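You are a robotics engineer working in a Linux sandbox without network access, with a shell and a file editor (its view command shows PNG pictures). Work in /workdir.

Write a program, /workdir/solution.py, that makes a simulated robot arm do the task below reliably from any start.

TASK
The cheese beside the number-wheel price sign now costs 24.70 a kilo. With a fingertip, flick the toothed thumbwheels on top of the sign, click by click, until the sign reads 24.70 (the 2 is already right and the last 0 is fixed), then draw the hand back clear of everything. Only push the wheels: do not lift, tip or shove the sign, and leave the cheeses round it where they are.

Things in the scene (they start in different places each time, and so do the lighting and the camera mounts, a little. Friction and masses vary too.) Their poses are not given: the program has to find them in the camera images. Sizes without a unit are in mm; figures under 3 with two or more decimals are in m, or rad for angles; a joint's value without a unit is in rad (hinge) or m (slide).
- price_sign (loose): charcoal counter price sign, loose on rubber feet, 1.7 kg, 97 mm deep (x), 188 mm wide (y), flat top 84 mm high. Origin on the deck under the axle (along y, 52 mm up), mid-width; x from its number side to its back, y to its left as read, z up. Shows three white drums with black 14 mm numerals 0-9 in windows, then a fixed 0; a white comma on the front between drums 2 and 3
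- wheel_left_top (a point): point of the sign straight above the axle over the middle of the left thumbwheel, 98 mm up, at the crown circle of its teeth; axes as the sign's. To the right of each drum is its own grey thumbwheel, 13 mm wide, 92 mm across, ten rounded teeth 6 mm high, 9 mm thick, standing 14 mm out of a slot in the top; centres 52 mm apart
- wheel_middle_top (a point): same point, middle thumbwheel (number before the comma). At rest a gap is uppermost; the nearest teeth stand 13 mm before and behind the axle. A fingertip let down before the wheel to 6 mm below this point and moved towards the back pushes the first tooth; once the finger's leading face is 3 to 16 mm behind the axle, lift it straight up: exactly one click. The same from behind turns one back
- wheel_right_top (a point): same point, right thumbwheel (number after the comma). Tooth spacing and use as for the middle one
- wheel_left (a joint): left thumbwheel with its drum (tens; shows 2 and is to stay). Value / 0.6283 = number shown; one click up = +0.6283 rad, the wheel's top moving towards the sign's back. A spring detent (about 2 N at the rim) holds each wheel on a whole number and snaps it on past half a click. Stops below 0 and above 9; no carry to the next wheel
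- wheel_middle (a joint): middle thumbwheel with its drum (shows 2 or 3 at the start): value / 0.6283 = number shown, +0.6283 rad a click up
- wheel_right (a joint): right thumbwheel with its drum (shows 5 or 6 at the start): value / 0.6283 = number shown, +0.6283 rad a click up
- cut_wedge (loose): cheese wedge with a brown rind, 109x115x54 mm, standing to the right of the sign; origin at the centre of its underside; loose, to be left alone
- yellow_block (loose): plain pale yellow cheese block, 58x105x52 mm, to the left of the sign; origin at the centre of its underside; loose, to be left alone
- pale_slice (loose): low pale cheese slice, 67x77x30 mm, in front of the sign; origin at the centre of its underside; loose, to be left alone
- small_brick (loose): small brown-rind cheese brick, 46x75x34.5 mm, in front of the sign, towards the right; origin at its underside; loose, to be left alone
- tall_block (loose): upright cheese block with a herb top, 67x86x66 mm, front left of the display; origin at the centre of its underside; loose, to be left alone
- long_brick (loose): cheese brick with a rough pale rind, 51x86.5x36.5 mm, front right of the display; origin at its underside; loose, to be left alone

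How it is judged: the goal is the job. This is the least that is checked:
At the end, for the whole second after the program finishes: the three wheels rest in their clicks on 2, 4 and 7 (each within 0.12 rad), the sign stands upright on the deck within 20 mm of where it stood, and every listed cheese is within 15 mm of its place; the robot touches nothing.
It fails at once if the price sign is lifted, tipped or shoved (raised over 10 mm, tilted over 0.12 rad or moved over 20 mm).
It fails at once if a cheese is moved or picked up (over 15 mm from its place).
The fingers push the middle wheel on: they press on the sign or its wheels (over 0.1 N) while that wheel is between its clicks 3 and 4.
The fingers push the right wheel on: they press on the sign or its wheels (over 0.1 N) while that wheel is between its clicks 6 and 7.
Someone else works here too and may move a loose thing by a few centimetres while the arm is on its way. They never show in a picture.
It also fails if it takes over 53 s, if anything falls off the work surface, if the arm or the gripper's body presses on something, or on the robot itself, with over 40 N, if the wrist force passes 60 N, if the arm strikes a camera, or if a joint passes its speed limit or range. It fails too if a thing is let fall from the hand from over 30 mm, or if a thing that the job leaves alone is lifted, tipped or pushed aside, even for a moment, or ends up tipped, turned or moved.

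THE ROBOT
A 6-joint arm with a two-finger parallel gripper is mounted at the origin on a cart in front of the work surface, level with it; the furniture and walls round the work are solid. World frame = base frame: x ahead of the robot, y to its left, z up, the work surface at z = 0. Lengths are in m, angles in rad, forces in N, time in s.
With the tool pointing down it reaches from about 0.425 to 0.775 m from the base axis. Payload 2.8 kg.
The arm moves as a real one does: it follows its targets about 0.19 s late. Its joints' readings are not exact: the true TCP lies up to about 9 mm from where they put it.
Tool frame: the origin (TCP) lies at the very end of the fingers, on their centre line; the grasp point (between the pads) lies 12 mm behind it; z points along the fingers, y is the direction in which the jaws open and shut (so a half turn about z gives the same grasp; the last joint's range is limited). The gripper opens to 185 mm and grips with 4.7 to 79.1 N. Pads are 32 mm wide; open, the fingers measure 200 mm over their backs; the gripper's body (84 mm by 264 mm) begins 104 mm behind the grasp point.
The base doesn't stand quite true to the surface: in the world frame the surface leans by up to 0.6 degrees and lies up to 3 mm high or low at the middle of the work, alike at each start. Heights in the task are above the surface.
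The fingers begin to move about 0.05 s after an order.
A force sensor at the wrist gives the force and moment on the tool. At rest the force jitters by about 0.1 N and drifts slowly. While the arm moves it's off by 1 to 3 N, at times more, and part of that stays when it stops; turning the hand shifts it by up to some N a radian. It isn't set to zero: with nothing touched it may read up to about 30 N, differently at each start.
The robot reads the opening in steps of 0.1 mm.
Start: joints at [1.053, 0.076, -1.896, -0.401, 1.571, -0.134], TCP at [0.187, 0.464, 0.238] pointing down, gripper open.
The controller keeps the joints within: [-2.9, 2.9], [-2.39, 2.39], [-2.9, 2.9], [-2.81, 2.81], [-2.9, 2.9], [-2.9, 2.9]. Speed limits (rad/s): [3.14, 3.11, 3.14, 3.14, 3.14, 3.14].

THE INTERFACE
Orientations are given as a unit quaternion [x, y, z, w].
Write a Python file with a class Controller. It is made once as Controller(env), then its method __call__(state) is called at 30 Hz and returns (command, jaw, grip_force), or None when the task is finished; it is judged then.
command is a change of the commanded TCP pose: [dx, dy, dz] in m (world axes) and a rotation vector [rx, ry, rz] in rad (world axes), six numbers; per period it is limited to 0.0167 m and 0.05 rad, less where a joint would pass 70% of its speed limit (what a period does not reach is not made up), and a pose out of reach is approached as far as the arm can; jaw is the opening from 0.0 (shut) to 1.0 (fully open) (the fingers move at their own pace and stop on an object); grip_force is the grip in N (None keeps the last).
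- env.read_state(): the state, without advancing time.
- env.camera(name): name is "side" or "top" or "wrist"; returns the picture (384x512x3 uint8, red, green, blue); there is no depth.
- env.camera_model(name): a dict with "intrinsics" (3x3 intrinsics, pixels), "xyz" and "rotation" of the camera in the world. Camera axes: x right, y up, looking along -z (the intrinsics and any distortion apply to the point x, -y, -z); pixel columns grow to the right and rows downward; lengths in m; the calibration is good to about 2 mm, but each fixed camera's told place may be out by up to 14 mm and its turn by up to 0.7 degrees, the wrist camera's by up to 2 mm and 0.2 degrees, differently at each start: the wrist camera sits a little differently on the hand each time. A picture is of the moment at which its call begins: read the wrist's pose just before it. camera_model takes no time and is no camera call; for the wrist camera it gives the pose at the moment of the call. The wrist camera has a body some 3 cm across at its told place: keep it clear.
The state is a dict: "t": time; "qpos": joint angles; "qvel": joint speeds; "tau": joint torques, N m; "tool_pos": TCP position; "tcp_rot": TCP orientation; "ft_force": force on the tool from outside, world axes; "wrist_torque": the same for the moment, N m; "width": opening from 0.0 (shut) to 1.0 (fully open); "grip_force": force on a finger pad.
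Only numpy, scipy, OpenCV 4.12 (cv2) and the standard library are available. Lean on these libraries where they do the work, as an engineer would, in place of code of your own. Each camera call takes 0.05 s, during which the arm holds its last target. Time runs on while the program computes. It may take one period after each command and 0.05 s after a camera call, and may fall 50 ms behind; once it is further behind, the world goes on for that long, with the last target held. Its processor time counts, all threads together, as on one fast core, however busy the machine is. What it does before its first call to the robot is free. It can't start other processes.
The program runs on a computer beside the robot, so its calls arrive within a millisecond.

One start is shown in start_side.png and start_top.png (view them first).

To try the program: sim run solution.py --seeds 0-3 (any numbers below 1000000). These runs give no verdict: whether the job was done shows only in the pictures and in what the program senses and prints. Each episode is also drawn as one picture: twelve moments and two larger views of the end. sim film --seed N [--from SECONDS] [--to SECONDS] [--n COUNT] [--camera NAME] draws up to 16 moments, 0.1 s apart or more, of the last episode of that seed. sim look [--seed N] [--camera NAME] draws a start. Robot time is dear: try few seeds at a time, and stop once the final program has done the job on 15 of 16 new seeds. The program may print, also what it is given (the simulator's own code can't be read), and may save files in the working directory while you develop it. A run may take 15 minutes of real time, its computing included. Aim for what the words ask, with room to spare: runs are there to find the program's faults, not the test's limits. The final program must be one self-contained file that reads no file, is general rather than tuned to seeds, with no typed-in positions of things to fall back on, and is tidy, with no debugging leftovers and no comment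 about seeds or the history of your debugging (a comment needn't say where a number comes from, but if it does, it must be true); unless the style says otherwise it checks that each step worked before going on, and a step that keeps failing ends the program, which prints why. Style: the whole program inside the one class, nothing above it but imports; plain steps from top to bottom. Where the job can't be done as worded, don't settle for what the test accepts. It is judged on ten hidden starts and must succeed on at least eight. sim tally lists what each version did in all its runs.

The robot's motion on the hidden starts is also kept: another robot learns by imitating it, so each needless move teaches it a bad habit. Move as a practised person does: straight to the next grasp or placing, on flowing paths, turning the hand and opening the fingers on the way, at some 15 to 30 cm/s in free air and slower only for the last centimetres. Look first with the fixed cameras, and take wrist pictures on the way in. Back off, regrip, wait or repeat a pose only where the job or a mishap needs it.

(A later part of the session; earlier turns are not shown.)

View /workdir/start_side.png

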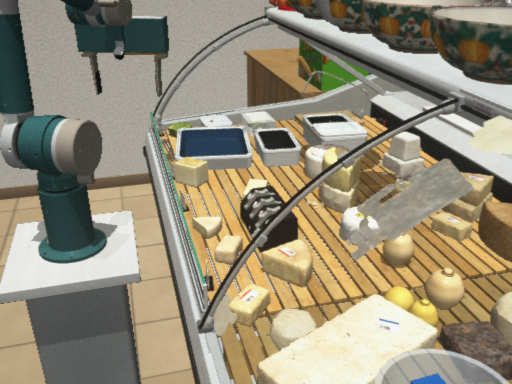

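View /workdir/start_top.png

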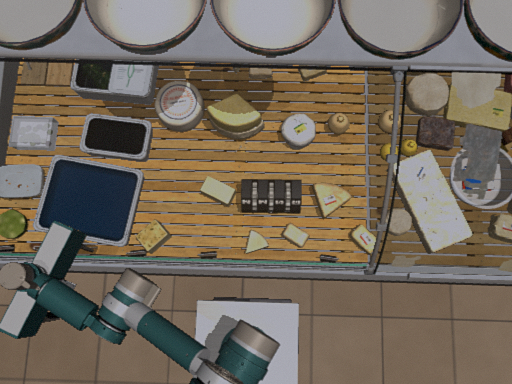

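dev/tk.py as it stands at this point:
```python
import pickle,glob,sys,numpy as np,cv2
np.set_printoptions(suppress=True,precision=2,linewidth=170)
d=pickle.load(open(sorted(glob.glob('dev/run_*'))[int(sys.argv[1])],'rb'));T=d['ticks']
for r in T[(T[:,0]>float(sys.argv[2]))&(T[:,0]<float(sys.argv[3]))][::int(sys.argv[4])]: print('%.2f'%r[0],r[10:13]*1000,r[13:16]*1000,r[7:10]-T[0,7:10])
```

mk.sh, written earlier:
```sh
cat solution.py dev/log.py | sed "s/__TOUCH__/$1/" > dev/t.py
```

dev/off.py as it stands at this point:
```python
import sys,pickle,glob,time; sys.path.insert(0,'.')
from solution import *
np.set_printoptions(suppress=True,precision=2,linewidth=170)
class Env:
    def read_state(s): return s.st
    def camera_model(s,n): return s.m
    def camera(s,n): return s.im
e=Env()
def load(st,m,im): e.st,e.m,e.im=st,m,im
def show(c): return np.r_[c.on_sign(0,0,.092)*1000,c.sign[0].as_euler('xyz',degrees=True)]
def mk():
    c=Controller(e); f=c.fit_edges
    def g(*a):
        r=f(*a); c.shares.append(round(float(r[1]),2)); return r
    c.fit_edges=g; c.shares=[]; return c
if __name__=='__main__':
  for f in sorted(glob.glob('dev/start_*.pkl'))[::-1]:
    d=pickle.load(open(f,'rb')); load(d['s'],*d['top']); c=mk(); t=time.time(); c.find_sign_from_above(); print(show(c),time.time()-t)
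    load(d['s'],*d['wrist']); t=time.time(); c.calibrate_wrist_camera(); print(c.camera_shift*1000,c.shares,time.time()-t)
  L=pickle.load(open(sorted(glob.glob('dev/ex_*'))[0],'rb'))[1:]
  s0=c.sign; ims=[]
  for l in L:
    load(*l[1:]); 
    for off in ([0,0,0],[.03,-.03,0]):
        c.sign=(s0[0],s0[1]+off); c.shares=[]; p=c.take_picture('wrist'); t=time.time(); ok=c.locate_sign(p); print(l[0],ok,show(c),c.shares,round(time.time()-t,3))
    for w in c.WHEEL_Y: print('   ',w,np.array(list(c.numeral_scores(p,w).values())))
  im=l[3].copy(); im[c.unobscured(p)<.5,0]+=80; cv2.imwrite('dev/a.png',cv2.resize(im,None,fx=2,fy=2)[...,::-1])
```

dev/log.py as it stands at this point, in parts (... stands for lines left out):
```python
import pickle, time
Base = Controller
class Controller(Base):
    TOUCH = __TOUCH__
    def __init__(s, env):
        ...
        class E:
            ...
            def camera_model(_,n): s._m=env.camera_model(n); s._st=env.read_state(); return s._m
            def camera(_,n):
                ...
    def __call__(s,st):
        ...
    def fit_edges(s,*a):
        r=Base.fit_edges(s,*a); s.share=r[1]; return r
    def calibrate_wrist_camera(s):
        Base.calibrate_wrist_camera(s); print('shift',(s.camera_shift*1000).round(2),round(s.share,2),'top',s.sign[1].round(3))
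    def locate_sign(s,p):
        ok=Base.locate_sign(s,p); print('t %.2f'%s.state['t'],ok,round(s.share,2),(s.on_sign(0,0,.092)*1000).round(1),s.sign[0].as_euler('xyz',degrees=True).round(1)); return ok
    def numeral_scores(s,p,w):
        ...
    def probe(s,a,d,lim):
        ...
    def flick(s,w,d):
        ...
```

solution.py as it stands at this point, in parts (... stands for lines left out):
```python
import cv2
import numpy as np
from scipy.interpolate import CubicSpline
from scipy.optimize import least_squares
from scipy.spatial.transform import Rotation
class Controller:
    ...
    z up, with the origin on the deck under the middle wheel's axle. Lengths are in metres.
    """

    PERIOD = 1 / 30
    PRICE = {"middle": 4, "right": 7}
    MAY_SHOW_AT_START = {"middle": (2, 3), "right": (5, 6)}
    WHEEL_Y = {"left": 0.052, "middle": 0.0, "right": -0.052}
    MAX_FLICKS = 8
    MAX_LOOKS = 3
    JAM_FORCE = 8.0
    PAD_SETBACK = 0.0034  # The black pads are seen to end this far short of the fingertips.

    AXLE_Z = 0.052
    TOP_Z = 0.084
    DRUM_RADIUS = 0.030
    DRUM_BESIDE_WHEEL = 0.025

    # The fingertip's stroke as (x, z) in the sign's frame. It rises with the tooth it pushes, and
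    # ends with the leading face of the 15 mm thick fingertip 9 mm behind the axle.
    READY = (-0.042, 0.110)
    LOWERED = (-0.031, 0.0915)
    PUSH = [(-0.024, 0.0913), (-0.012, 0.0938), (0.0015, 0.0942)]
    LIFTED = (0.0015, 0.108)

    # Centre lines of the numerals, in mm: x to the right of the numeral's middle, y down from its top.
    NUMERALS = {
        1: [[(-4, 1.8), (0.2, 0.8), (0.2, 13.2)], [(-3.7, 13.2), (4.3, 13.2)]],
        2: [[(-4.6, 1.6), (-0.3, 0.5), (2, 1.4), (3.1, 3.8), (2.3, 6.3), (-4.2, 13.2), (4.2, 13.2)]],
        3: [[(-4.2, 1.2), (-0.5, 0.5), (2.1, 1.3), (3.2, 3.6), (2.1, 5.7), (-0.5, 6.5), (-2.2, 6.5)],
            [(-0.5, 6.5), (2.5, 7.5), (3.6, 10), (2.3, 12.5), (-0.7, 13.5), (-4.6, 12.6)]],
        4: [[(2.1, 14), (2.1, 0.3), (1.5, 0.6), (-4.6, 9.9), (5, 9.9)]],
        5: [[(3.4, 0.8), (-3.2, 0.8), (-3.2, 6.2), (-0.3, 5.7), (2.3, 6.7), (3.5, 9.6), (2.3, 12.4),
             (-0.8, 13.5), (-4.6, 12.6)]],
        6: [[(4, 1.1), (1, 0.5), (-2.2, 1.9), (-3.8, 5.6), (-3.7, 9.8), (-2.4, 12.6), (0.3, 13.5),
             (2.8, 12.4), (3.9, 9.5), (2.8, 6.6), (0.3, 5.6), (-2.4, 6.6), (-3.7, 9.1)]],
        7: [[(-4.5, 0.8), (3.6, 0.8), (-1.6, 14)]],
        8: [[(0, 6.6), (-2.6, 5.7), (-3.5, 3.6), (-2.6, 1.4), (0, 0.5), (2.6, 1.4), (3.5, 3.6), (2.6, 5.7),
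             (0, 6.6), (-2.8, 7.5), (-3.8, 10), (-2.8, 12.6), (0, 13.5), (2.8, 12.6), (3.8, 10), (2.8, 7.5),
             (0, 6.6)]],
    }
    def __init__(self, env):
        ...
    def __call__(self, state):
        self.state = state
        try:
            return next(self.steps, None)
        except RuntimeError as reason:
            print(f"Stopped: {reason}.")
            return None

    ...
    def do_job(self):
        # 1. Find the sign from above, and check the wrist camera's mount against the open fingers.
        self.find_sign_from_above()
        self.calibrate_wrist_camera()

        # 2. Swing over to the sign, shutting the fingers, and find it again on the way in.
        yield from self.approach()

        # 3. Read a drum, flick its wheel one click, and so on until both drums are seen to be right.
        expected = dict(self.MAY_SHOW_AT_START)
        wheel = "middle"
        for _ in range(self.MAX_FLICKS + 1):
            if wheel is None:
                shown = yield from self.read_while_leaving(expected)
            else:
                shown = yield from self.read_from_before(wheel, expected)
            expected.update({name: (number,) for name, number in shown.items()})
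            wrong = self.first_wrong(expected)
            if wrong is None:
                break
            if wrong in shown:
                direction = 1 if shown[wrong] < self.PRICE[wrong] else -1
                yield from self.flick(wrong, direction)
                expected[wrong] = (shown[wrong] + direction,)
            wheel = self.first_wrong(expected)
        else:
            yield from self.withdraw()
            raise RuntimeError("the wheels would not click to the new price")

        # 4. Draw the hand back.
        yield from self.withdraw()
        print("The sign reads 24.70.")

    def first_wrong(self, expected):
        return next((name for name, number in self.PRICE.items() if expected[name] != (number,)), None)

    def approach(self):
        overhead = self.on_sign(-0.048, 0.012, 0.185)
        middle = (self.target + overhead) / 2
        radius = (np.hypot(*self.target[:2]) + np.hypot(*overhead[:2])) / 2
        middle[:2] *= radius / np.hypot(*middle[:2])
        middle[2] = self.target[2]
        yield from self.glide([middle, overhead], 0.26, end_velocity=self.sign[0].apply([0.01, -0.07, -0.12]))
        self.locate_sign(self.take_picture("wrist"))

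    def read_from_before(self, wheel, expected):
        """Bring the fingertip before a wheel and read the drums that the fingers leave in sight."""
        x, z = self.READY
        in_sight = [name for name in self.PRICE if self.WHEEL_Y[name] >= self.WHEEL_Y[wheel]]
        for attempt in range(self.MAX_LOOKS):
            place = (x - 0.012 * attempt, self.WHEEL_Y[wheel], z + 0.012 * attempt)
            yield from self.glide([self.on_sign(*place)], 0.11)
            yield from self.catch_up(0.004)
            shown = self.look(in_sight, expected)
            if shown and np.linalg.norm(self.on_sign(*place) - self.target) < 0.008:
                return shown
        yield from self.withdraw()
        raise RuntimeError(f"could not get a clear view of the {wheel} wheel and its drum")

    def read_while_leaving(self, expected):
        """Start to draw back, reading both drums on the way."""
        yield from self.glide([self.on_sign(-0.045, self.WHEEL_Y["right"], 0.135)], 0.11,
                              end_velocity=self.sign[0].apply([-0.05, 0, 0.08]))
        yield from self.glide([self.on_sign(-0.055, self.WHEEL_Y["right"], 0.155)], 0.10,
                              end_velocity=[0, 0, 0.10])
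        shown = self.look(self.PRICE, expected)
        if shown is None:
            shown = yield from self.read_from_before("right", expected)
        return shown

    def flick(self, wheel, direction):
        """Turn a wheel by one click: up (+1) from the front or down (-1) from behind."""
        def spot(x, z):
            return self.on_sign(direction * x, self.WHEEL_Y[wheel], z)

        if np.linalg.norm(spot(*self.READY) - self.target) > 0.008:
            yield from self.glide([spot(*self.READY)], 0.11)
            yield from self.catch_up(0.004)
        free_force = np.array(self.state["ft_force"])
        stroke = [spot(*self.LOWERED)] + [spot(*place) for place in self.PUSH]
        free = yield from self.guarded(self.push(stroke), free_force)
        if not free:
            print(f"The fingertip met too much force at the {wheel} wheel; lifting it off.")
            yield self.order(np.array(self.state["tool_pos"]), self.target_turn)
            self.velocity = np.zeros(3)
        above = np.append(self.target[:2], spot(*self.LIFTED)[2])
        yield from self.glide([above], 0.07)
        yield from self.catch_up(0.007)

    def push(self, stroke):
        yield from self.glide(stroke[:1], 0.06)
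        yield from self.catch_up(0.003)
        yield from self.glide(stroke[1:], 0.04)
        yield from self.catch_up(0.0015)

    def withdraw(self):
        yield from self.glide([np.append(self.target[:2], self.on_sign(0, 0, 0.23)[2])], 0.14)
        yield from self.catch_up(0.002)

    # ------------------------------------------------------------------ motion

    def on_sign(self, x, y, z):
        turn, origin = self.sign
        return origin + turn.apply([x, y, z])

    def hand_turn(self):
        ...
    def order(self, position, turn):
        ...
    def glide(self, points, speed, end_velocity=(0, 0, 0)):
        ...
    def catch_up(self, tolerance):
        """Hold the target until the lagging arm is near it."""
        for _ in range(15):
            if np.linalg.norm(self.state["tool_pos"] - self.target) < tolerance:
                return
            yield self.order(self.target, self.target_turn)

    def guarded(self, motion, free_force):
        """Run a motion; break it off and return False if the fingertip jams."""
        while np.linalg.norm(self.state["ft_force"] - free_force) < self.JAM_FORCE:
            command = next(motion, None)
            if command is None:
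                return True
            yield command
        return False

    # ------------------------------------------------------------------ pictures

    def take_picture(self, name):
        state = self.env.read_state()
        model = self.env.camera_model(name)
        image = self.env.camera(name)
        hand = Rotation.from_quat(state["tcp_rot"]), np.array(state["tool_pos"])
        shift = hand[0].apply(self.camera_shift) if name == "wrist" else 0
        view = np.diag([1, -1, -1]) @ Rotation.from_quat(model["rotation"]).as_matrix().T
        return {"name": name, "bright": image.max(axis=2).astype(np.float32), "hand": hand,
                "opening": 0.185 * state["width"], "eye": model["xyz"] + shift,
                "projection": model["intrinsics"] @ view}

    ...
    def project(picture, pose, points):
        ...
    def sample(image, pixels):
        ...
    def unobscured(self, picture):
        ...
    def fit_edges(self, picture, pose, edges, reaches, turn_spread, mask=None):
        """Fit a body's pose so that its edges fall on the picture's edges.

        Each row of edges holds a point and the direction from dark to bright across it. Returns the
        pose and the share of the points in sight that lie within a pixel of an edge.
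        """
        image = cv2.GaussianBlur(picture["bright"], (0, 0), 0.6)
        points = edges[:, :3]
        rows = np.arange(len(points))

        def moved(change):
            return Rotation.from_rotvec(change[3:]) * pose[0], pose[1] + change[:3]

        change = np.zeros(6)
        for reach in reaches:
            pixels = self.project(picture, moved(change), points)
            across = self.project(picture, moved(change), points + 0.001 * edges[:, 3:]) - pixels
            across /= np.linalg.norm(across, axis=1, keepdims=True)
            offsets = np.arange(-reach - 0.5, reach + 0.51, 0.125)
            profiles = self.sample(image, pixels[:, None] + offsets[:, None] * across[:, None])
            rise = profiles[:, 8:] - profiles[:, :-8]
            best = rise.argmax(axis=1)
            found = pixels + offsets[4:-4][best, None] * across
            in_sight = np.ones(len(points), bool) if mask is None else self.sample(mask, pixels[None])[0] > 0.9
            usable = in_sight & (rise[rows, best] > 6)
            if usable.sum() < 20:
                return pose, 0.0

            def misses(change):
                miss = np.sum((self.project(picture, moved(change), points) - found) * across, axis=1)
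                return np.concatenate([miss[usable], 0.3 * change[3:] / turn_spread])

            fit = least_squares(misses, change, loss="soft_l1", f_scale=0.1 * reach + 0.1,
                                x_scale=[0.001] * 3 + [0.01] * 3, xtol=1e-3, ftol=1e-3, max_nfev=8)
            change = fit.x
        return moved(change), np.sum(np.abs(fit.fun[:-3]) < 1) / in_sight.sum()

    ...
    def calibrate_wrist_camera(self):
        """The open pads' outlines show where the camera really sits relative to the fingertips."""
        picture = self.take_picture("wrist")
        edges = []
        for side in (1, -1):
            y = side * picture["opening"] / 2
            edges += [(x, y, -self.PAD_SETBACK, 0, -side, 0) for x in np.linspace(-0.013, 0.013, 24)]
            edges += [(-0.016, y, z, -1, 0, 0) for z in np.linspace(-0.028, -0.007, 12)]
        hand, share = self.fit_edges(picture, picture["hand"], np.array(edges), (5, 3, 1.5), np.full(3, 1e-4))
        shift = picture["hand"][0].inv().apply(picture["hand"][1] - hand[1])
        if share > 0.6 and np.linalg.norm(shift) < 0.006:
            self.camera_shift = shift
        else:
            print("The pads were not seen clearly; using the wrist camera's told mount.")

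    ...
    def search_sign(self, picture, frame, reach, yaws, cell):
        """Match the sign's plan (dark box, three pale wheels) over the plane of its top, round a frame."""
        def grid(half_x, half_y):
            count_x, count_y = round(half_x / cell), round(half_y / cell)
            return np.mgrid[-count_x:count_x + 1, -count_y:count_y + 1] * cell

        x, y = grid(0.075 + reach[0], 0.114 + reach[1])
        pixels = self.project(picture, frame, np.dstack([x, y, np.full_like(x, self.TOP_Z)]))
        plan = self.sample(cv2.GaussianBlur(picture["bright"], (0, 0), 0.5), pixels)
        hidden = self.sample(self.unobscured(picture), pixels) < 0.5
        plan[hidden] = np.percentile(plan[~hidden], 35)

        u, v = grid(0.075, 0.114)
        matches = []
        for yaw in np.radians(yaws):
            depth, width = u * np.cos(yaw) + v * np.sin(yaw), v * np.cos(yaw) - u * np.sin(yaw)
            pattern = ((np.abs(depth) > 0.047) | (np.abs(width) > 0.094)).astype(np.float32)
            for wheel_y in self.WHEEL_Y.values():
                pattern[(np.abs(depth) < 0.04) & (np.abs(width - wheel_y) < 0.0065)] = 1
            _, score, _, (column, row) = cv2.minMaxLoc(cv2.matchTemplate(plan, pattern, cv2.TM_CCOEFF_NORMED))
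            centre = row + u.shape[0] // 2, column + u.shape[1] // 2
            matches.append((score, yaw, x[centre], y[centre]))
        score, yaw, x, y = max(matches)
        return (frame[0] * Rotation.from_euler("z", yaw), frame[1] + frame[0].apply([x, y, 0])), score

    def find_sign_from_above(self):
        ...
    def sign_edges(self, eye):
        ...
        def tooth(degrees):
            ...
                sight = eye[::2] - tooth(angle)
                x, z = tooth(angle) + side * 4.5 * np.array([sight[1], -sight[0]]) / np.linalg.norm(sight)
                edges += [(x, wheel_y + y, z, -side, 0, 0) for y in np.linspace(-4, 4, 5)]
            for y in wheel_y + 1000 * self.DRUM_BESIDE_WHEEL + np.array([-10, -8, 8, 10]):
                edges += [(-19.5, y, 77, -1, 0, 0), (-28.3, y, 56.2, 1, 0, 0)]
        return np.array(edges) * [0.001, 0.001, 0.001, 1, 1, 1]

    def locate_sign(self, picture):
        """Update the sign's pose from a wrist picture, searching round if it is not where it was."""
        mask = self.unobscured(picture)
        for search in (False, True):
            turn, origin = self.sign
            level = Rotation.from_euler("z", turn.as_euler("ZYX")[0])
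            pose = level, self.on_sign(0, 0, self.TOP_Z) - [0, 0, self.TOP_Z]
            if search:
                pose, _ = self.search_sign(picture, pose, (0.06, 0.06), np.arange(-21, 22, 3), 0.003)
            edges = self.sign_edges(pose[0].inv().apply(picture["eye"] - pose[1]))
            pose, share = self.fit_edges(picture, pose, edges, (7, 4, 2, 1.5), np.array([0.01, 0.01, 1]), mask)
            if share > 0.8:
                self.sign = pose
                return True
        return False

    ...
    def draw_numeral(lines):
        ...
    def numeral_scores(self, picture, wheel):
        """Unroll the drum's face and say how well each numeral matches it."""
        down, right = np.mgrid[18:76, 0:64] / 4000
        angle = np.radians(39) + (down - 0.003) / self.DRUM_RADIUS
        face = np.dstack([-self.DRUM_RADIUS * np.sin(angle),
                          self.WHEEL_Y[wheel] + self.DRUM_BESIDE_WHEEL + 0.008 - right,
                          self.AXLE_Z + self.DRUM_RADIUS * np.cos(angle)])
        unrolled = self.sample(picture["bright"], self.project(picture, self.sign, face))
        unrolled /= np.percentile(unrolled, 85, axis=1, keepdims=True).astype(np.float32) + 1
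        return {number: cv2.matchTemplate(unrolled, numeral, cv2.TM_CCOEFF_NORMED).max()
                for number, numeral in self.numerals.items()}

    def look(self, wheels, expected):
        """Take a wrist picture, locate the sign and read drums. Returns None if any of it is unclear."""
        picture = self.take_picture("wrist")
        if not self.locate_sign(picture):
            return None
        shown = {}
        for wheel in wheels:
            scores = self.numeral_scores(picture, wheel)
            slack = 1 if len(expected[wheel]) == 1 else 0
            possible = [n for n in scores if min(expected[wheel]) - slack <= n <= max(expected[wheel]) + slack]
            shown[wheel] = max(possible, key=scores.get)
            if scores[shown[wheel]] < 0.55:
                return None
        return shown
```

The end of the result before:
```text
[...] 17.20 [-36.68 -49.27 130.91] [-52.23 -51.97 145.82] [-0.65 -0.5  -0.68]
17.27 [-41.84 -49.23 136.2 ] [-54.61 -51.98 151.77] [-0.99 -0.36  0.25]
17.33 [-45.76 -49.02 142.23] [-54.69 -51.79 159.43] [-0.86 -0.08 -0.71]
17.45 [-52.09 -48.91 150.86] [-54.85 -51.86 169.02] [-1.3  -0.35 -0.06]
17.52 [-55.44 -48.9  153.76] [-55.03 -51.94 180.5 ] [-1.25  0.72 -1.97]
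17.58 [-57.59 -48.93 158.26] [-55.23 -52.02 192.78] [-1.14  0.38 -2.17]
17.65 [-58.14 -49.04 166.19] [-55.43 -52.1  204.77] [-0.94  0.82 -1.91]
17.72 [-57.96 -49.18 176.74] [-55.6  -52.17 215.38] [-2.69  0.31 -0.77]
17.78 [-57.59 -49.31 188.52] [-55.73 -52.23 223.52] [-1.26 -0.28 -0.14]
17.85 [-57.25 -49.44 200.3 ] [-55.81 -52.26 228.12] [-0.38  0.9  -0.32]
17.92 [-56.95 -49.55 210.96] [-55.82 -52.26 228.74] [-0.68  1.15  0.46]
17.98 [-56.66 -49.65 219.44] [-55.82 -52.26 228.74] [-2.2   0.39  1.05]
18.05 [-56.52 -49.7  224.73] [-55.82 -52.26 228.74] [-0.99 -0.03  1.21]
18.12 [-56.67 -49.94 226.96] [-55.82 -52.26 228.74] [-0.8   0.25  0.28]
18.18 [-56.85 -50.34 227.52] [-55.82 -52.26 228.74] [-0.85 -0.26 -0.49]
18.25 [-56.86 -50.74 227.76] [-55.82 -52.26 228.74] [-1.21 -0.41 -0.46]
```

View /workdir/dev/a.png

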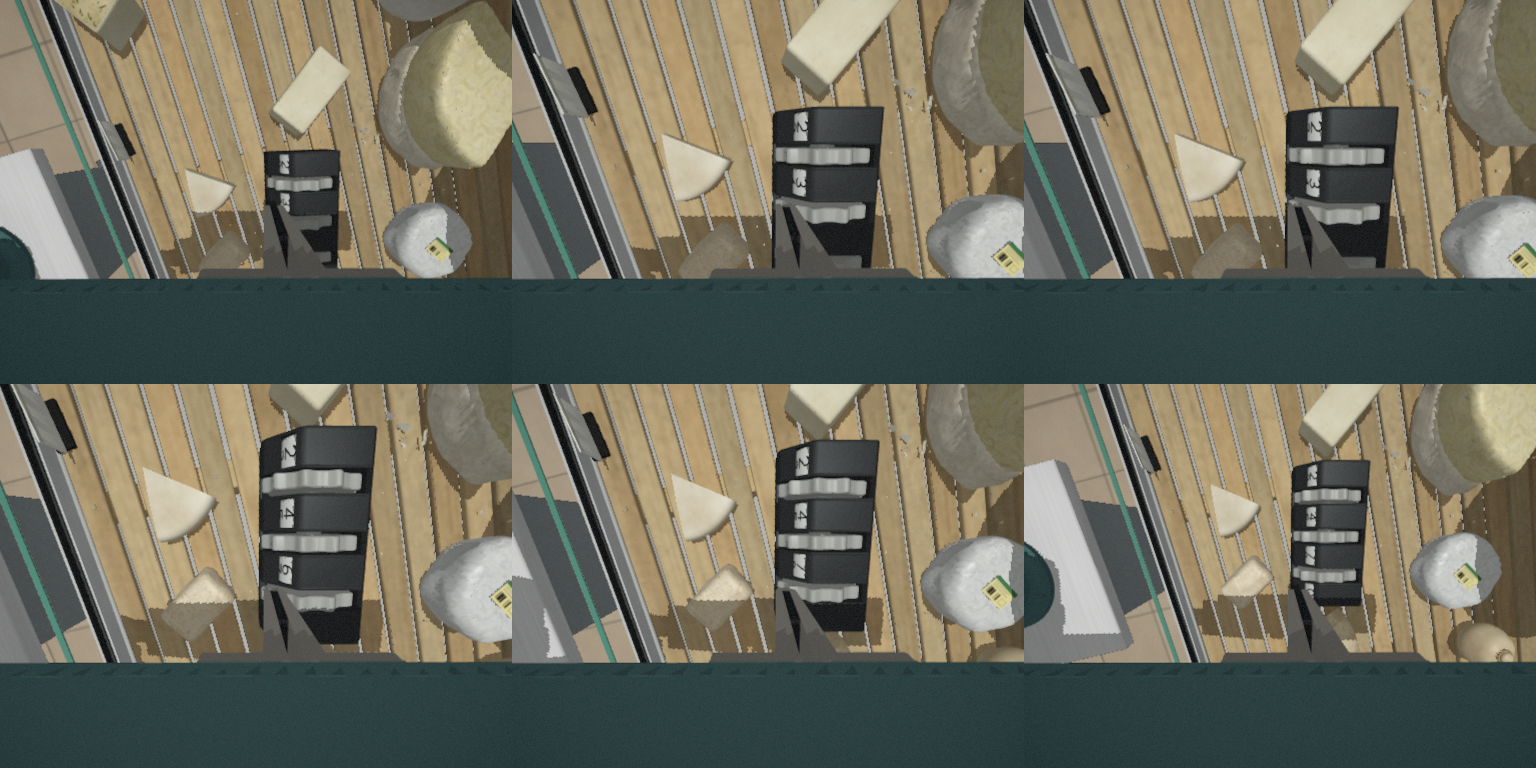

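```bash
cd /workdir; cat > dev/pv.py <<'E'
import pickle,glob,cv2,numpy as np,sys
d=pickle.load(open(sorted(glob.glob('dev/run_*'))[int(sys.argv[1])],'rb'));a=[p[3] for p in d['pics']];a=a[:1]+a[2:]
a=(a+[a[0]*0]*6)[:6]
cv2.imwrite('dev/a.png',np.vstack([np.hstack(a[i:i+3]) for i in (0,3)])[...,::-1])
E
python3 dev/pv.py 0; python3 dev/tk.py 0 0 3.4 3
```

View /workdir/dev/a.png

```text
0.13 [-216.99  417.45  237.71] [-215.7   416.41  237.8 ] [ 0.    0.04 -0.07]
0.23 [-216.99  417.45  237.71] [-209.41  411.05  238.18] [ 0.03 -0.11  0.04]
0.33 [-215.47  416.43  238.01] [-198.74  401.37  238.76] [-0.99  0.48  0.25]
0.43 [-208.96  412.02  239.41] [-184.68  387.62  239.4 ] [-0.74  0.8  -0.1 ]
0.53 [-197.79  404.07  241.75] [-168.2   370.06  239.97] [-1.49  2.39  0.7 ]
0.63 [-183.25  392.01  244.1 ] [-150.27  348.93  240.34] [-0.54  1.47 -0.83]
0.73 [-167.13  375.07  244.7 ] [-131.88  324.49  240.39] [-0.12  1.77 -2.27]
0.83 [-149.45  354.44  245.  ] [-113.99  296.99  239.97] [-0.62  1.16  0.21]
0.93 [-131.19  330.38  245.01] [-97.59 266.7  238.97] [-0.18  1.52 -0.45]
1.03 [-113.68  302.94  244.22] [-83.64 233.86 237.26] [0.1  0.61 1.85]
1.13 [-97.94 272.46 242.48] [-72.71 199.05 234.7 ] [ 0.19  2.19 -0.85]
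1.23 [-83.62 239.88 240.81] [-64.47 163.56 231.21] [1.62 2.34 0.23]
1.33 [-71.98 205.42 238.45] [-58.51 128.73 226.68] [3.35 1.4  1.24]
1.43 [-63.06 170.15 235.18] [-54.4   95.92 221.01] [ 5.52  2.73 -1.68]
1.53 [-56.53 135.38 230.86] [-51.71  66.49 214.11] [1.82 2.63 0.64]
1.63 [-51.96 102.44 225.4 ] [-50.03  41.79 205.87] [ 1.69  2.99 -0.88]
1.73 [-48.96  72.69 219.62] [-48.94  23.17 196.2 ] [ 2.1   2.17 -0.53]
1.83 [-46.7   47.48 213.15] [-48.  12. 185.] [2.61 1.98 2.65]
1.98 [-45.47  21.47 198.61] [-46.93   6.19 172.03] [ 2.01  1.27 -0.06]
2.08 [-44.48  13.03 190.32] [-45.79   2.48 157.89] [3.25 2.69 0.64]
2.18 [-42.81   7.22 179.76] [-44.66   0.42 143.73] [3.25 2.76 0.32]
2.28 [-41.8    3.26 166.09] [-43.63  -0.42 130.7 ] [3.39 2.36 1.26]
2.38 [-40.87   0.86 151.9 ] [-42.78  -0.48 119.97] [2.79 2.66 0.61]
2.48 [-40.03  -0.28 138.67] [-42.21  -0.19 112.69] [ 3.06  2.33 -0.55]
2.58 [-39.46  -0.56 127.54] [-42.   0. 110.] [ 2.92  3.18 -0.35]
2.68 [-39.24  -0.6  119.65] [-42.   0. 110.] [2.53 1.82 0.1 ]
2.78 [-39.65  -0.33 115.25] [-42.   0. 110.] [2.47 2.71 0.54]
2.88 [-55.15  25.35 121.88] [-56.72  24.43 118.62] [2.2  2.7  0.24]
3.03 [-55.67  25.56 120.72] [-55.42  12.76 120.23] [2.64 2.82 0.34]
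3.13 [-55.81  22.89 120.46] [-54.12   1.1  121.85] [2.06 3.81 0.77]
3.23 [-56.63  14.1  119.87] [-54.   0. 122.] [ 2.76  2.84 -1.41]
3.33 [-55.35   5.2  121.06] [-54.   0. 122.] [ 2.03  1.84 -0.46]
```

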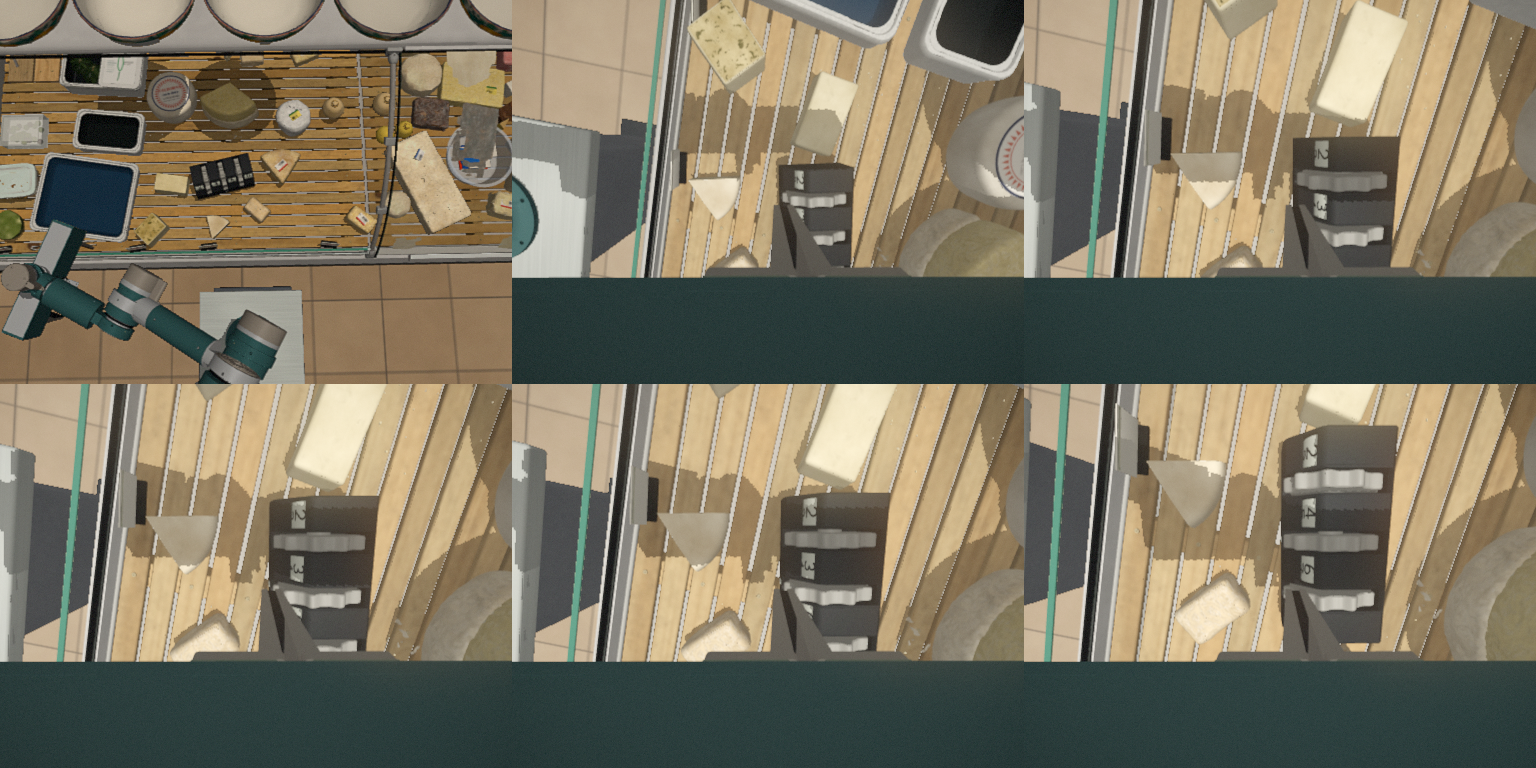

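```bash
cd /workdir; python3 - <<'E'
s=open('solution.py').read()
def rep(a,b):
    global s
    assert s.count(a)==1,a
    s=s.replace(a,b)
def between(a,b,new):
    global s
    i=s.index(a); j=s.index(b,i); s=s[:i]+new+s[j:]
rep("    MAX_FLICKS = 8\n","    MAX_ROUNDS = 10\n")
rep("range(self.MAX_FLICKS + 1)","range(self.MAX_ROUNDS)")
rep("    JAM_FORCE = 8.0\n","    JAM_SIDEWAYS, JAM_UPWARDS = 8.0, 15.0\n")
between("    # The fingertip's stroke","    # Centre lines",'''    # The fingertip's path as (x, z) in the sign's frame. It dips before the wheel, rises with the tooth
    # it pushes, and ends with the leading face of the 15 mm thick fingertip 9.5 mm behind the axle.
    READY = (-0.044, 0.110)
    DIP = (-0.034, 0.0915)
    PUSH = [(-0.024, 0.0900), (-0.012, 0.0924), (0.002, 0.0930)]
    LIFT_TO = 0.106

''')
between("    def approach(self):","    def read_while_leaving",'''    def approach(self):
        overhead = self.on_sign(-0.055, -0.005, 0.170)
        middle = (self.target + overhead) / 2
        radius = (np.hypot(*self.target[:2]) + np.hypot(*overhead[:2])) / 2
        middle[:2] *= radius / np.hypot(*middle[:2])
        middle[2] = self.target[2]
        yield from self.glide([middle, overhead], 0.22, end_velocity=self.sign[0].apply([0.01, -0.02, -0.10]))
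        for attempt in range(1, self.MAX_LOOKS + 1):
            if self.locate_sign(self.take_picture("wrist"), search_first=True):
                return
            yield from self.glide([overhead + self.sign[0].apply([-0.01, -0.035, 0.01]) * attempt], 0.11)
            yield from self.catch_up(0.01)
        raise RuntimeError("the wrist camera does not show the price sign")

    def read_from_before(self, wheel, expected):
        """Bring the fingertip before a wheel and read the drums that the fingers leave in sight."""
        x, z = self.READY
        in_sight = [name for name in self.PRICE if self.WHEEL_Y[name] >= self.WHEEL_Y[wheel]]
        for attempt in range(self.MAX_LOOKS):
            step = 0.015 * attempt
            yield from self.glide([self.on_sign(x - step, self.WHEEL_Y[wheel] - step, z + step)], 0.12)
            yield from self.catch_up(0.007)
            shown = self.look(in_sight, expected)
            if shown:
                return shown
        yield from self.withdraw()
        raise RuntimeError(f"could not get a clear view of the {wheel} wheel and its drum")

''')
between("    def read_while_leaving","    # ------------------------------------------------------------------ motion",'''    def read_while_leaving(self, expected):
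        """Start to draw back, reading both drums on the way."""
        yield from self.glide([self.on_sign(-0.065, self.WHEEL_Y["right"], 0.150)], 0.12,
                              end_velocity=self.sign[0].apply([-0.04, 0, 0.10]))
        shown = self.look(self.PRICE, expected)
        if shown is None:
            shown = yield from self.read_from_before("right", expected)
        return shown

    def flick(self, wheel, direction):
        """Turn a wheel by one click: up (+1) from the front or down (-1) from behind."""
        def spot(x, z):
            return self.on_sign(direction * x, self.WHEEL_Y[wheel], z)

        def stroke():
            forwards = self.sign[0].apply([direction * 0.035, 0, -0.015])
            yield from self.glide([spot(*self.DIP)], 0.06, end_velocity=forwards)
            yield from self.glide([spot(*place) for place in self.PUSH], 0.042)
            yield from self.catch_up(0.004)

        if np.linalg.norm(spot(*self.READY) - self.target) > 0.008:
            yield from self.glide([spot(*self.READY)], 0.12)
            yield from self.catch_up(0.007)
        went_freely = yield from self.guarded(stroke())
        if not went_freely:
            print(f"The fingertip met too much force at the {wheel} wheel; lifting it off.")
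            self.velocity = np.zeros(3)
            yield self.order(np.array(self.state["tool_pos"]), self.target_turn)
        above = np.append(self.target[:2], spot(0, self.LIFT_TO)[2])
        yield from self.glide([above], 0.05, end_velocity=(0, 0, 0.06))

    def withdraw(self):
        yield from self.glide([self.on_sign(-0.07, self.WHEEL_Y["right"], 0.23)], 0.15)
        yield from self.catch_up(0.004)

''')
between("    def guarded(","    # ------------------------------------------------------------------ pictures",'''    def guarded(self, motion):
        """Run a motion; break it off and return False if the fingertip jams."""
        free_force = np.array(self.state["ft_force"])
        for command in motion:
            yield command
            force = self.state["ft_force"] - free_force
            if np.hypot(*force[:2]) > self.JAM_SIDEWAYS or force[2] > self.JAM_UPWARDS:
                return False
        return True

''')
between("        plan = self.sample(","        score, yaw, x, y = max(matches)",'''        plan = np.log(self.sample(cv2.GaussianBlur(picture["bright"], (0, 0), 0.5), pixels).clip(20, 160) / 80)
        seen = (self.sample(self.unobscured(picture), pixels) > 0.5).astype(np.float32)

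        # Normalised correlation, taken over the cells in sight only.
        def total(image, weights):
            return cv2.matchTemplate(image, weights.astype(np.float32), cv2.TM_CCORR)

        u, v = grid(0.075, 0.114)
        everywhere = np.ones_like(u)
        count = np.maximum(total(seen, everywhere), 1)
        mean = total(seen * plan, everywhere) / count
        variance = total(seen * plan ** 2, everywhere) / count - mean ** 2
        matches = []
        for yaw in np.radians(yaws):
            depth, width = u * np.cos(yaw) + v * np.sin(yaw), v * np.cos(yaw) - u * np.sin(yaw)
            pale = (np.abs(depth) > 0.047) | (np.abs(width) > 0.094)
            for wheel_y in self.WHEEL_Y.values():
                pale |= (np.abs(depth) < 0.04) & (np.abs(width - wheel_y) < 0.0065)
            pale_share = total(seen, pale) / count
            covariance = total(seen * plan, pale) / count - mean * pale_share
            scores = covariance / np.sqrt(np.maximum(variance * pale_share * (1 - pale_share), 1e-3))
            _, score, _, (column, row) = cv2.minMaxLoc(scores * (count > 0.3 * u.size))
            centre = row + u.shape[0] // 2, column + u.shape[1] // 2
            matches.append((score, yaw, x[centre], y[centre]))
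''')
rep("def locate_sign(self, picture):","def locate_sign(self, picture, search_first=False):")
rep("for search in (False, True):\n            turn, origin = self.sign\n            level = Rotation.from_euler(\"z\", turn.as_euler(\"ZYX\")[0])","for search in (search_first, not search_first):\n            level = Rotation.from_euler(\"z\", self.sign[0].as_euler(\"ZYX\")[0])")
rep("(0.06, 0.06), np.arange(-21, 22, 3), 0.003","(0.08, 0.08), np.arange(-20, 21, 4), 0.003")
rep("unrolled /= np.percentile(unrolled, 85, axis=1, keepdims=True).astype(np.float32) + 1","unrolled /= cv2.morphologyEx(unrolled, cv2.MORPH_CLOSE, np.ones((21, 21))).clip(1)  # evens out shadows")
rep("< 0.55:\n                return None","< 0.65:\n                return None")
open('solution.py','w').write(s)
E
sed -i 's/def locate_sign(s,p):/def locate_sign(s,p,**k):/; s/Base.locate_sign(s,p);/Base.locate_sign(s,p,**k);/' dev/log.py
cat > dev/off2.py <<'E'
exec(open('dev/off.py').read().split("if __name__")[0])
rng=np.random.default_rng(0)
for f in sorted(glob.glob('dev/run_*'))[int(sys.argv[1]):]:
    P=pickle.load(open(f,'rb'))['pics']; load(*P[0][1:]); c=mk(); p=c.take_picture('top')
    c.sign,sc=c.search_sign(p,(Rotation.identity(),np.array([.55,0,0])),(.17,.26),np.arange(-40,41,4),.004); print(f,'top',show(c),round(sc,2))
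    load(*P[1][1:]); c.calibrate_wrist_camera(); print(c.camera_shift*1000); s0=c.sign
    for l in P[2:]:
        load(*l[1:]); p=c.take_picture('wrist'); out=[]; t=time.time()
        for k in range(8):
            c.sign=(s0[0]*Rotation.from_euler('z',rng.uniform(-.2,.2)),s0[1]+rng.uniform(-1,1,3)*[.045,.045,.008]); c.shares=[]
            if c.locate_sign(p,True): out.append(show(c)); good=c.sign
        if not out: print('  FAIL',c.shares); continue
        c.sign=good; print('  ',len(out),np.mean(out,0),np.ptp(out,axis=0)[:3],c.shares,round((time.time()-t)/8,3),end=' ')
        for w in c.WHEEL_Y:
            r=c.numeral_scores(p,w); o=sorted(r,key=r.get)[::-1]; print('|',o[0],'%.2f'%r[o[0]],o[1],'%.2f'%r[o[1]],end=' ')
        print()
E
python3 dev/off2.py 0
```

```text
dev/run_1799215982358.pkl top [482. 100.  92.   0.   0.  12.] 0.72
[-0.57  2.02 -0.26]
   8 [504.07  77.37  85.13  -0.67   0.38  12.48] [0.14 0.06 0.27] [0.98] 0.089 | 2 0.75 7 0.59 | 2 0.55 7 0.46 | 1 0.32 2 0.28 
   8 [505.25  78.33  85.81  -0.64   1.53  12.64] [0.13 0.19 0.4 ] [0.99] 0.092 | 2 0.88 3 0.50 | 3 0.89 8 0.65 | 5 0.28 3 0.27 
   8 [505.23  78.41  85.36  -0.23   1.32  12.71] [0.08 0.02 0.12] [0.99] 0.092 | 2 0.89 7 0.52 | 3 0.89 8 0.66 | 6 0.39 5 0.35 
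   8 [505.15  78.5   85.6   -0.2    1.4   12.73] [0.08 0.02 0.18] [0.96] 0.073 | 2 0.91 7 0.51 | 3 0.90 8 0.66 | 6 0.44 5 0.34 
   4 [507.83  66.09  86.17  -0.08   1.43  12.74] [11.47 50.62  0.18] [0.99] 0.074 | 2 0.77 7 0.45 | 4 0.95 3 0.55 | 6 0.86 8 0.66 
   2 [504.71  78.71  85.96  -0.1    1.28  12.7 ] [0.01 0.01 0.01] [0.62, 0.3] 0.083 | 2 0.71 7 0.48 | 4 0.94 3 0.57 | 7 0.93 2 0.67 
   8 [503.94  78.46  85.45   0.37   0.92  12.81] [0.05 0.02 0.1 ] [0.98] 0.054 | 2 0.73 7 0.53 | 4 0.87 3 0.63 | 7 0.93 2 0.67 
dev/run_1799215987829.pkl top [510. -44.  92.   0.   0. -16.] 0.69
[-0.31  0.21 -0.15]
   8 [511.37 -50.54  87.19  -0.39   0.99 -13.97] [0.05 0.08 0.32] [1.0] 0.06 | 2 0.74 7 0.55 | 3 0.77 8 0.60 | 3 0.50 5 0.39 
   8 [512.62 -50.48  86.43  -0.22   0.94 -13.82] [0.16 0.1  0.28] [0.99] 0.058 | 2 0.84 8 0.51 | 3 0.91 8 0.69 | 2 0.49 1 0.46 
   8 [512.66 -50.44  86.13  -0.3    0.72 -13.87] [0.04 0.02 0.1 ] [1.0] 0.061 | 2 0.88 7 0.44 | 3 0.90 8 0.68 | 1 0.44 2 0.44 
   8 [512.4  -49.76  87.04  -0.48   1.   -14.  ] [0.03 0.01 0.03] [0.98] 0.092 | 2 0.87 4 0.44 | 4 0.94 3 0.53 | 6 0.85 8 0.66 
   8 [512.15 -49.76  86.58  -0.39   0.91 -13.99] [0.01 0.04 0.06] [1.0] 0.093 | 2 0.91 7 0.50 | 4 0.93 3 0.51 | 7 0.93 2 0.66 
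   8 [511.13 -49.68  86.36  -0.19   0.66 -13.97] [0.04 0.02 0.07] [0.99] 0.066 | 2 0.81 7 0.55 | 4 0.87 3 0.62 | 7 0.93 2 0.69
```

```bash
cd /workdir; python3 - <<'E'
s=open('solution.py').read()
def rep(a,b):
    global s
    assert s.count(a)==1,a
    s=s.replace(a,b)
rep("cv2.minMaxLoc(scores * (count > 0.3 * u.size))","cv2.minMaxLoc(scores * np.sqrt(count / u.size))")
rep("over the cells in sight only.","over the cells in sight only and weighted by how many there are.")
rep("""pose and the share of the points in sight that lie within a pixel of an edge.""","""pose and, for each point, 1 if it lies within a pixel of an edge, 0 if not, NaN if out of sight.""")
rep("return pose, 0.0","return pose, np.zeros(len(points))")
rep("""        return moved(change), np.sum(np.abs(fit.fun[:-3]) < 1) / in_sight.sum()
""","""        hits = np.where(in_sight, 0.0, np.nan)
        hits[usable] = np.abs(fit.fun[:-3]) < 1
        return moved(change), hits
""")
rep("hand, share = self","hand, hits = self")
rep("if share > 0.6 and","if hits.mean() > 0.6 and")
rep("pose, share = self","pose, hits = self")
rep("""            if share > 0.8:
""","""            # The wheels all look alike, so it is the sign's ends that tell which wheel is which.
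            ends = hits[(np.abs(edges[:, 1]) > 0.093) & ~np.isnan(hits)]
            if np.nanmean(hits) > 0.85 and len(ends) >= 10 and ends.mean() > 0.7:
""")
open('solution.py','w').write(s)
E
sed -i 's/s.share=r\[1\]/s.share=np.nanmean(r[1])/' dev/log.py; sed -i 's/float(r\[1\])/float(np.nanmean(r[1]))/' dev/off.py
python3 dev/off2.py 0
cat > dev/off3.py <<'E'
exec(open('dev/off.py').read().split("if __name__")[0])
# start one wheel pitch off with the search disabled: must be rejected
n=bad=0
for f in sorted(glob.glob('dev/run_*')):
    P=pickle.load(open(f,'rb'))['pics']; load(*P[0][1:]); c=mk(); c.find_sign_from_above(); load(*P[1][1:]); c.calibrate_wrist_camera()
    for l in P[2:]:
        load(*l[1:]); p=c.take_picture('wrist'); c.__dict__.pop('search_sign',None)
        if not c.locate_sign(p,True): continue
        g=c.sign; c.search_sign=lambda p,pose,*a:(pose,0)
        for dy in (-.052,.052,-.026,.026):
            c.sign=(g[0],g[1]+g[0].apply([0,dy,0])); c.shares=[]; n+=1
            if c.locate_sign(p) and np.linalg.norm(c.sign[1]-g[1])>.003: bad+=1; print('BAD',f,dy,c.shares)
        c.sign=g
print(n,bad)
E
python3 dev/off3.py
```

```text
dev/run_1799215982358.pkl top [482. 100.  92.   0.   0.  12.] 0.72
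[-0.57  2.02 -0.26]
  FAIL [0.98, 0.62]
   7 [505.27  78.28  85.73  -0.72   1.5   12.62] [0.05 0.02 0.11] [0.99] 0.062 | 2 0.88 3 0.50 | 3 0.89 8 0.65 | 5 0.28 3 0.27 
   8 [505.23  78.41  85.36  -0.23   1.32  12.71] [0.08 0.02 0.12] [0.99] 0.059 | 2 0.89 7 0.52 | 3 0.89 8 0.66 | 6 0.39 5 0.35 
   8 [505.15  78.5   85.6   -0.2    1.4   12.73] [0.08 0.02 0.18] [0.96] 0.076 | 2 0.91 7 0.51 | 3 0.90 8 0.66 | 6 0.44 5 0.34 
   8 [504.97  78.74  86.13  -0.11   1.42  12.71] [0.03 0.02 0.03] [0.99] 0.074 | 2 0.77 7 0.45 | 4 0.95 3 0.55 | 6 0.86 8 0.66 
   8 [504.7   78.7   85.95  -0.1    1.25  12.7 ] [0.05 0.02 0.08] [0.99] 0.057 | 2 0.71 7 0.48 | 4 0.94 3 0.57 | 7 0.93 2 0.67 
   8 [503.94  78.46  85.45   0.37   0.92  12.81] [0.05 0.02 0.1 ] [0.98] 0.055 | 2 0.73 7 0.53 | 4 0.87 3 0.63 | 7 0.93 2 0.67 
dev/run_1799215987829.pkl top [510. -44.  92.   0.   0. -16.] 0.69
[-0.31  0.21 -0.15]
  FAIL [1.0, 0.51]
   8 [512.62 -50.48  86.43  -0.22   0.94 -13.82] [0.16 0.1  0.28] [0.99] 0.06 | 2 0.84 8 0.51 | 3 0.91 8 0.69 | 2 0.49 1 0.46 
   8 [512.66 -50.44  86.13  -0.3    0.72 -13.87] [0.04 0.02 0.1 ] [1.0] 0.061 | 2 0.88 7 0.44 | 3 0.90 8 0.68 | 1 0.44 2 0.44 
   8 [512.4  -49.76  87.04  -0.48   1.   -14.  ] [0.03 0.01 0.04] [0.98] 0.058 | 2 0.87 4 0.44 | 4 0.94 3 0.53 | 6 0.85 8 0.66 
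   8 [512.15 -49.76  86.57  -0.39   0.92 -13.99] [0.03 0.03 0.07] [1.0] 0.059 | 2 0.91 7 0.50 | 4 0.93 3 0.51 | 7 0.93 2 0.66 
   8 [511.13 -49.68  86.36  -0.19   0.66 -13.97] [0.04 0.02 0.07] [0.99] 0.062 | 2 0.81 7 0.55 | 4 0.87 3 0.62 | 7 0.93 2 0.69 
BAD dev/run_1799215982358.pkl -0.052 [0.96]
BAD dev/run_1799215982358.pkl -0.052 [0.9]
BAD dev/run_1799215987829.pkl -0.052 [0.96]
BAD dev/run_1799215987829.pkl -0.052 [0.91]
44 4
```

```bash
cd /workdir; python3 - <<'E'
s=open('solution.py').read()
def rep(a,b):
    global s
    assert s.count(a)==1,a
    s=s.replace(a,b)
def between(a,b,new):
    global s
    i=s.index(a); j=s.index(b,i); s=s[:i]+new+s[j:]
rep("""pose and, for each point, 1 if it lies within a pixel of an edge, 0 if not, NaN if out of sight.""","""pose and the share of the points in sight that lie within a pixel of an edge.""")
rep("return pose, np.zeros(len(points))","return pose, 0.0")
rep("""        hits = np.where(in_sight, 0.0, np.nan)
        hits[usable] = np.abs(fit.fun[:-3]) < 1
        return moved(change), hits
""","""        return moved(change), np.sum(np.abs(fit.fun[:-3]) < 1) / in_sight.sum()
""")
rep("hand, hits = self","hand, share = self")
rep("if hits.mean() > 0.6 and","if share > 0.6 and")
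rep("pose, hits = self","pose, share = self")
between("            # The wheels all look alike","                self.sign = pose","            if share > 0.8 and self.ends_at_left_end(picture, pose):\n")
rep("    def locate_sign(",'''    def ends_at_left_end(self, picture, pose):
        """The wheels look alike, so check a fit: past the left end the charcoal must give way to wood or cheese."""
        def warmth(y):
            patch = np.moveaxis(np.mgrid[0:0.035:12j, y - 0.008:y + 0.008:8j, self.TOP_Z:self.TOP_Z:1j], 0, -1)
            colours = self.sample(picture["colour"], self.project(picture, pose, patch[:, :, 0])).astype(float)
            return np.median(colours[..., 0] - colours[..., 2])

        return warmth(0.124) > warmth(0.076) + 10

    def locate_sign(''')
rep('''return {"name": name, "bright": image.max(axis=2).astype(np.float32), "hand": hand,
                "opening"''','''return {"name": name, "colour": image, "bright": image.max(axis=2).astype(np.float32),
                "hand": hand, "opening"''')
open('solution.py','w').write(s)
E
python3 dev/off2.py 0; python3 dev/off3.py;  sh dev/mk.sh False; sim run dev/t.py --seeds 2-5
```

```text
dev/run_1799215982358.pkl top [482. 100.  92.   0.   0.  12.] 0.72
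[-0.57  2.02 -0.26]
   8 [504.07  77.37  85.14  -0.66   0.38  12.48] [0.14 0.07 0.27] [0.98] 0.053 | 2 0.75 7 0.59 | 2 0.55 7 0.46 | 1 0.32 2 0.28 
   8 [505.25  78.33  85.81  -0.64   1.53  12.64] [0.13 0.19 0.4 ] [0.99] 0.052 | 2 0.88 3 0.50 | 3 0.89 8 0.65 | 5 0.28 3 0.27 
   8 [505.23  78.41  85.36  -0.23   1.32  12.71] [0.08 0.02 0.12] [0.99] 0.054 | 2 0.89 7 0.52 | 3 0.89 8 0.66 | 6 0.39 5 0.35 
   8 [505.15  78.5   85.6   -0.2    1.4   12.73] [0.08 0.02 0.18] [0.96] 0.054 | 2 0.91 7 0.51 | 3 0.90 8 0.66 | 6 0.44 5 0.34 
   8 [504.97  78.74  86.13  -0.11   1.42  12.71] [0.03 0.02 0.03] [0.99] 0.051 | 2 0.77 7 0.45 | 4 0.95 3 0.55 | 6 0.86 8 0.66 
   8 [504.7   78.7   85.95  -0.1    1.25  12.7 ] [0.05 0.02 0.08] [0.99] 0.053 | 2 0.71 7 0.48 | 4 0.94 3 0.57 | 7 0.93 2 0.67 
   8 [503.94  78.46  85.45   0.37   0.92  12.81] [0.05 0.02 0.1 ] [0.98] 0.052 | 2 0.73 7 0.53 | 4 0.87 3 0.63 | 7 0.93 2 0.67 
dev/run_1799215987829.pkl top [510. -44.  92.   0.   0. -16.] 0.69
[-0.31  0.21 -0.15]
   8 [511.37 -50.54  87.18  -0.39   0.98 -13.97] [0.06 0.1  0.34] [1.0] 0.053 | 2 0.74 7 0.56 | 3 0.77 8 0.60 | 3 0.49 5 0.39 
   8 [512.62 -50.48  86.43  -0.22   0.94 -13.82] [0.16 0.1  0.28] [0.99] 0.053 | 2 0.84 8 0.51 | 3 0.91 8 0.69 | 2 0.49 1 0.46 
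   8 [512.66 -50.44  86.13  -0.3    0.72 -13.87] [0.04 0.02 0.1 ] [1.0] 0.058 | 2 0.88 7 0.44 | 3 0.90 8 0.68 | 1 0.44 2 0.44 
   8 [512.4  -49.76  87.04  -0.48   1.   -14.  ] [0.03 0.01 0.04] [0.98] 0.055 | 2 0.87 4 0.44 | 4 0.94 3 0.53 | 6 0.85 8 0.66 
   8 [512.15 -49.76  86.57  -0.39   0.92 -13.99] [0.03 0.03 0.07] [1.0] 0.053 | 2 0.91 7 0.50 | 4 0.93 3 0.51 | 7 0.93 2 0.66 
   8 [511.13 -49.68  86.36  -0.19   0.66 -13.97] [0.04 0.02 0.07] [0.99] 0.054 | 2 0.81 7 0.55 | 4 0.87 3 0.62 | 7 0.93 2 0.69 
BAD dev/run_1799215982358.pkl -0.052 [0.94]
52 1
seed 2: ran (12.77 s)
  peaks (forces smoothed over 0.04 s; joint_speed as a share of its limit): {'wrist_N': 12.94, 'joint_speed': 0.28}
  printed:
    shift [-0.03  0.16 -0.74] 0.97 top [0.526 0.028 0.   ]
    t 2.63 True 1.0 [526.5  19.3  84.7] [-0.5  0.6  0.2]
    t 3.42 True 1.0 [526.7  20.3  85.4] [-0.3  0.7  0.2]
          middle 3 0.86 8 0.65
    t 5.67 True 1.0 [526.4  20.7  86.3] [-0.5  0.8  0. ]
          middle 4 0.94 1 0.57
          right 6 0.80 5 0.78
    t 7.85 True 1.0 [526.   20.8  86.2] [-0.4  0.7  0.1]
          middle 4 0.93 1 0.57
          right 6 0.84 8 0.67
    t 10.67 True 1.0 [526.1  20.8  86.2] [-0.5  0.9  0.1]
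          middle 4 0.95 8 0.55
          right 7 0.95 2 0.71
    The sign reads 24.70.
seed 3: ran (10.58 s)
  peaks (forces smoothed over 0.04 s; joint_speed as a share of its limit): {'wrist_N': 12.44, 'joint_speed': 0.27}
  printed:
    shift [-1.42  0.68  0.4 ] 0.99 top [ 0.494 -0.108  0.   ]
    t 3.17 True 0.99 [505.1 -99.3  86.1] [-0.2  0.8 -2.6]
    t 4.02 True 0.98 [505.7 -99.5  86.2] [ 0.3  0.4 -2.4]
          middle 3 0.89 8 0.70
    t 6.27 True 0.99 [505.6 -98.9  87.1] [-0.1  0.6 -2.6]
          middle 4 0.93 3 0.56
          right 6 0.86 8 0.73
    t 8.48 True 1.0 [505.2 -98.9  87. ] [ 0.   0.3 -2.5]
          middle 4 0.94 5 0.54
          right 7 0.90 2 0.63
    The sign reads 24.70.
seed 4: ran (17.45 s)
  peaks (forces smoothed over 0.04 s; joint_speed as a share of its limit): {'wrist_N': 12.81, 'joint_speed': 0.29}
  printed:
    shift [-1.99  0.59 -2.15] 0.99 top [ 0.486 -0.076  0.   ]
    t 3.03 True 0.97 [508.9 -83.3  85.5] [-0.3  0.9  5.4]
    t 3.85 True 0.95 [509.4 -83.3  86.2] [-0.   0.9  5.5]
          middle 2 0.78 8 0.47
    t 5.97 True 1.0 [509.5 -83.4  86.5] [0.1 1.5 5.5]
          middle 3 0.85 8 0.67
    t 8.22 False 0.98 [509.5 -83.4  86.5] [0.1 1.5 5.5]
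    t 8.63 True 0.94 [509.2 -82.6  86.9] [0.  1.  5.5]
          middle 4 0.95 1 0.55
          right 5 0.84 6 0.78
    t 11.12 False 0.98 [509.2 -82.6  86.9] [0.  1.  5.5]
    t 11.53 True 0.93 [509.2 -82.6  86.9] [-0.1  1.1  5.4]
          middle 4 0.95 1 0.54
          right 6 0.87 8 0.66
    t 14.12 False 0.97 [509.2 -82.6  86.9] [-0.1  1.1  5.4]
    t 14.73 False 0.97 [509.2 -82.6  86.9] [-0.1  1.1  5.4]
    t 15.15 True 0.94 [509.  -82.7  87. ] [-0.   0.7  5.5]
          middle 4 0.94 3 0.52
          right 7 0.94 2 0.67
    The sign reads 24.70.
seed 5: ran (12.5 s)
  peaks (forces smoothed over 0.04 s; joint_speed as a share of its limit): {'wrist_N': 14.35, 'joint_speed': 0.31}
  printed:
    shift [-3.    0.09 -1.13] 0.97 top [ 0.486 -0.064  0.   ]
    t 3.00 True 0.98 [498.8 -62.6  85.9] [-0.   0.7  8.4]
    t 3.82 True 0.96 [499.5 -62.6  86.5] [0.3 1.2 8.5]
          middle 2 0.85 3 0.49
    t 5.93 True 0.96 [499.5 -62.6  86.9] [0.  1.5 8.4]
          middle 3 0.87 8 0.64
    t 8.18 True 0.99 [499.6 -62.3  87. ] [0.1 1.2 8.4]
          middle 4 0.94 3 0.53
          right 6 0.85 8 0.68
    t 10.40 True 0.99 [499.4 -62.3  86.9] [0.3 1.1 8.4]
          middle 4 0.95 3 0.56
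          right 7 0.94 2 0.66
    The sign reads 24.70.
seed 2 drawn, picture: /workdir/pics/film_9_2.png
seed 3 drawn, picture: /workdir/pics/film_9_3.png
seed 4 drawn, picture: /workdir/pics/film_9_4.png
seed 5 drawn, picture: /workdir/pics/film_9_5.png
4 run
```

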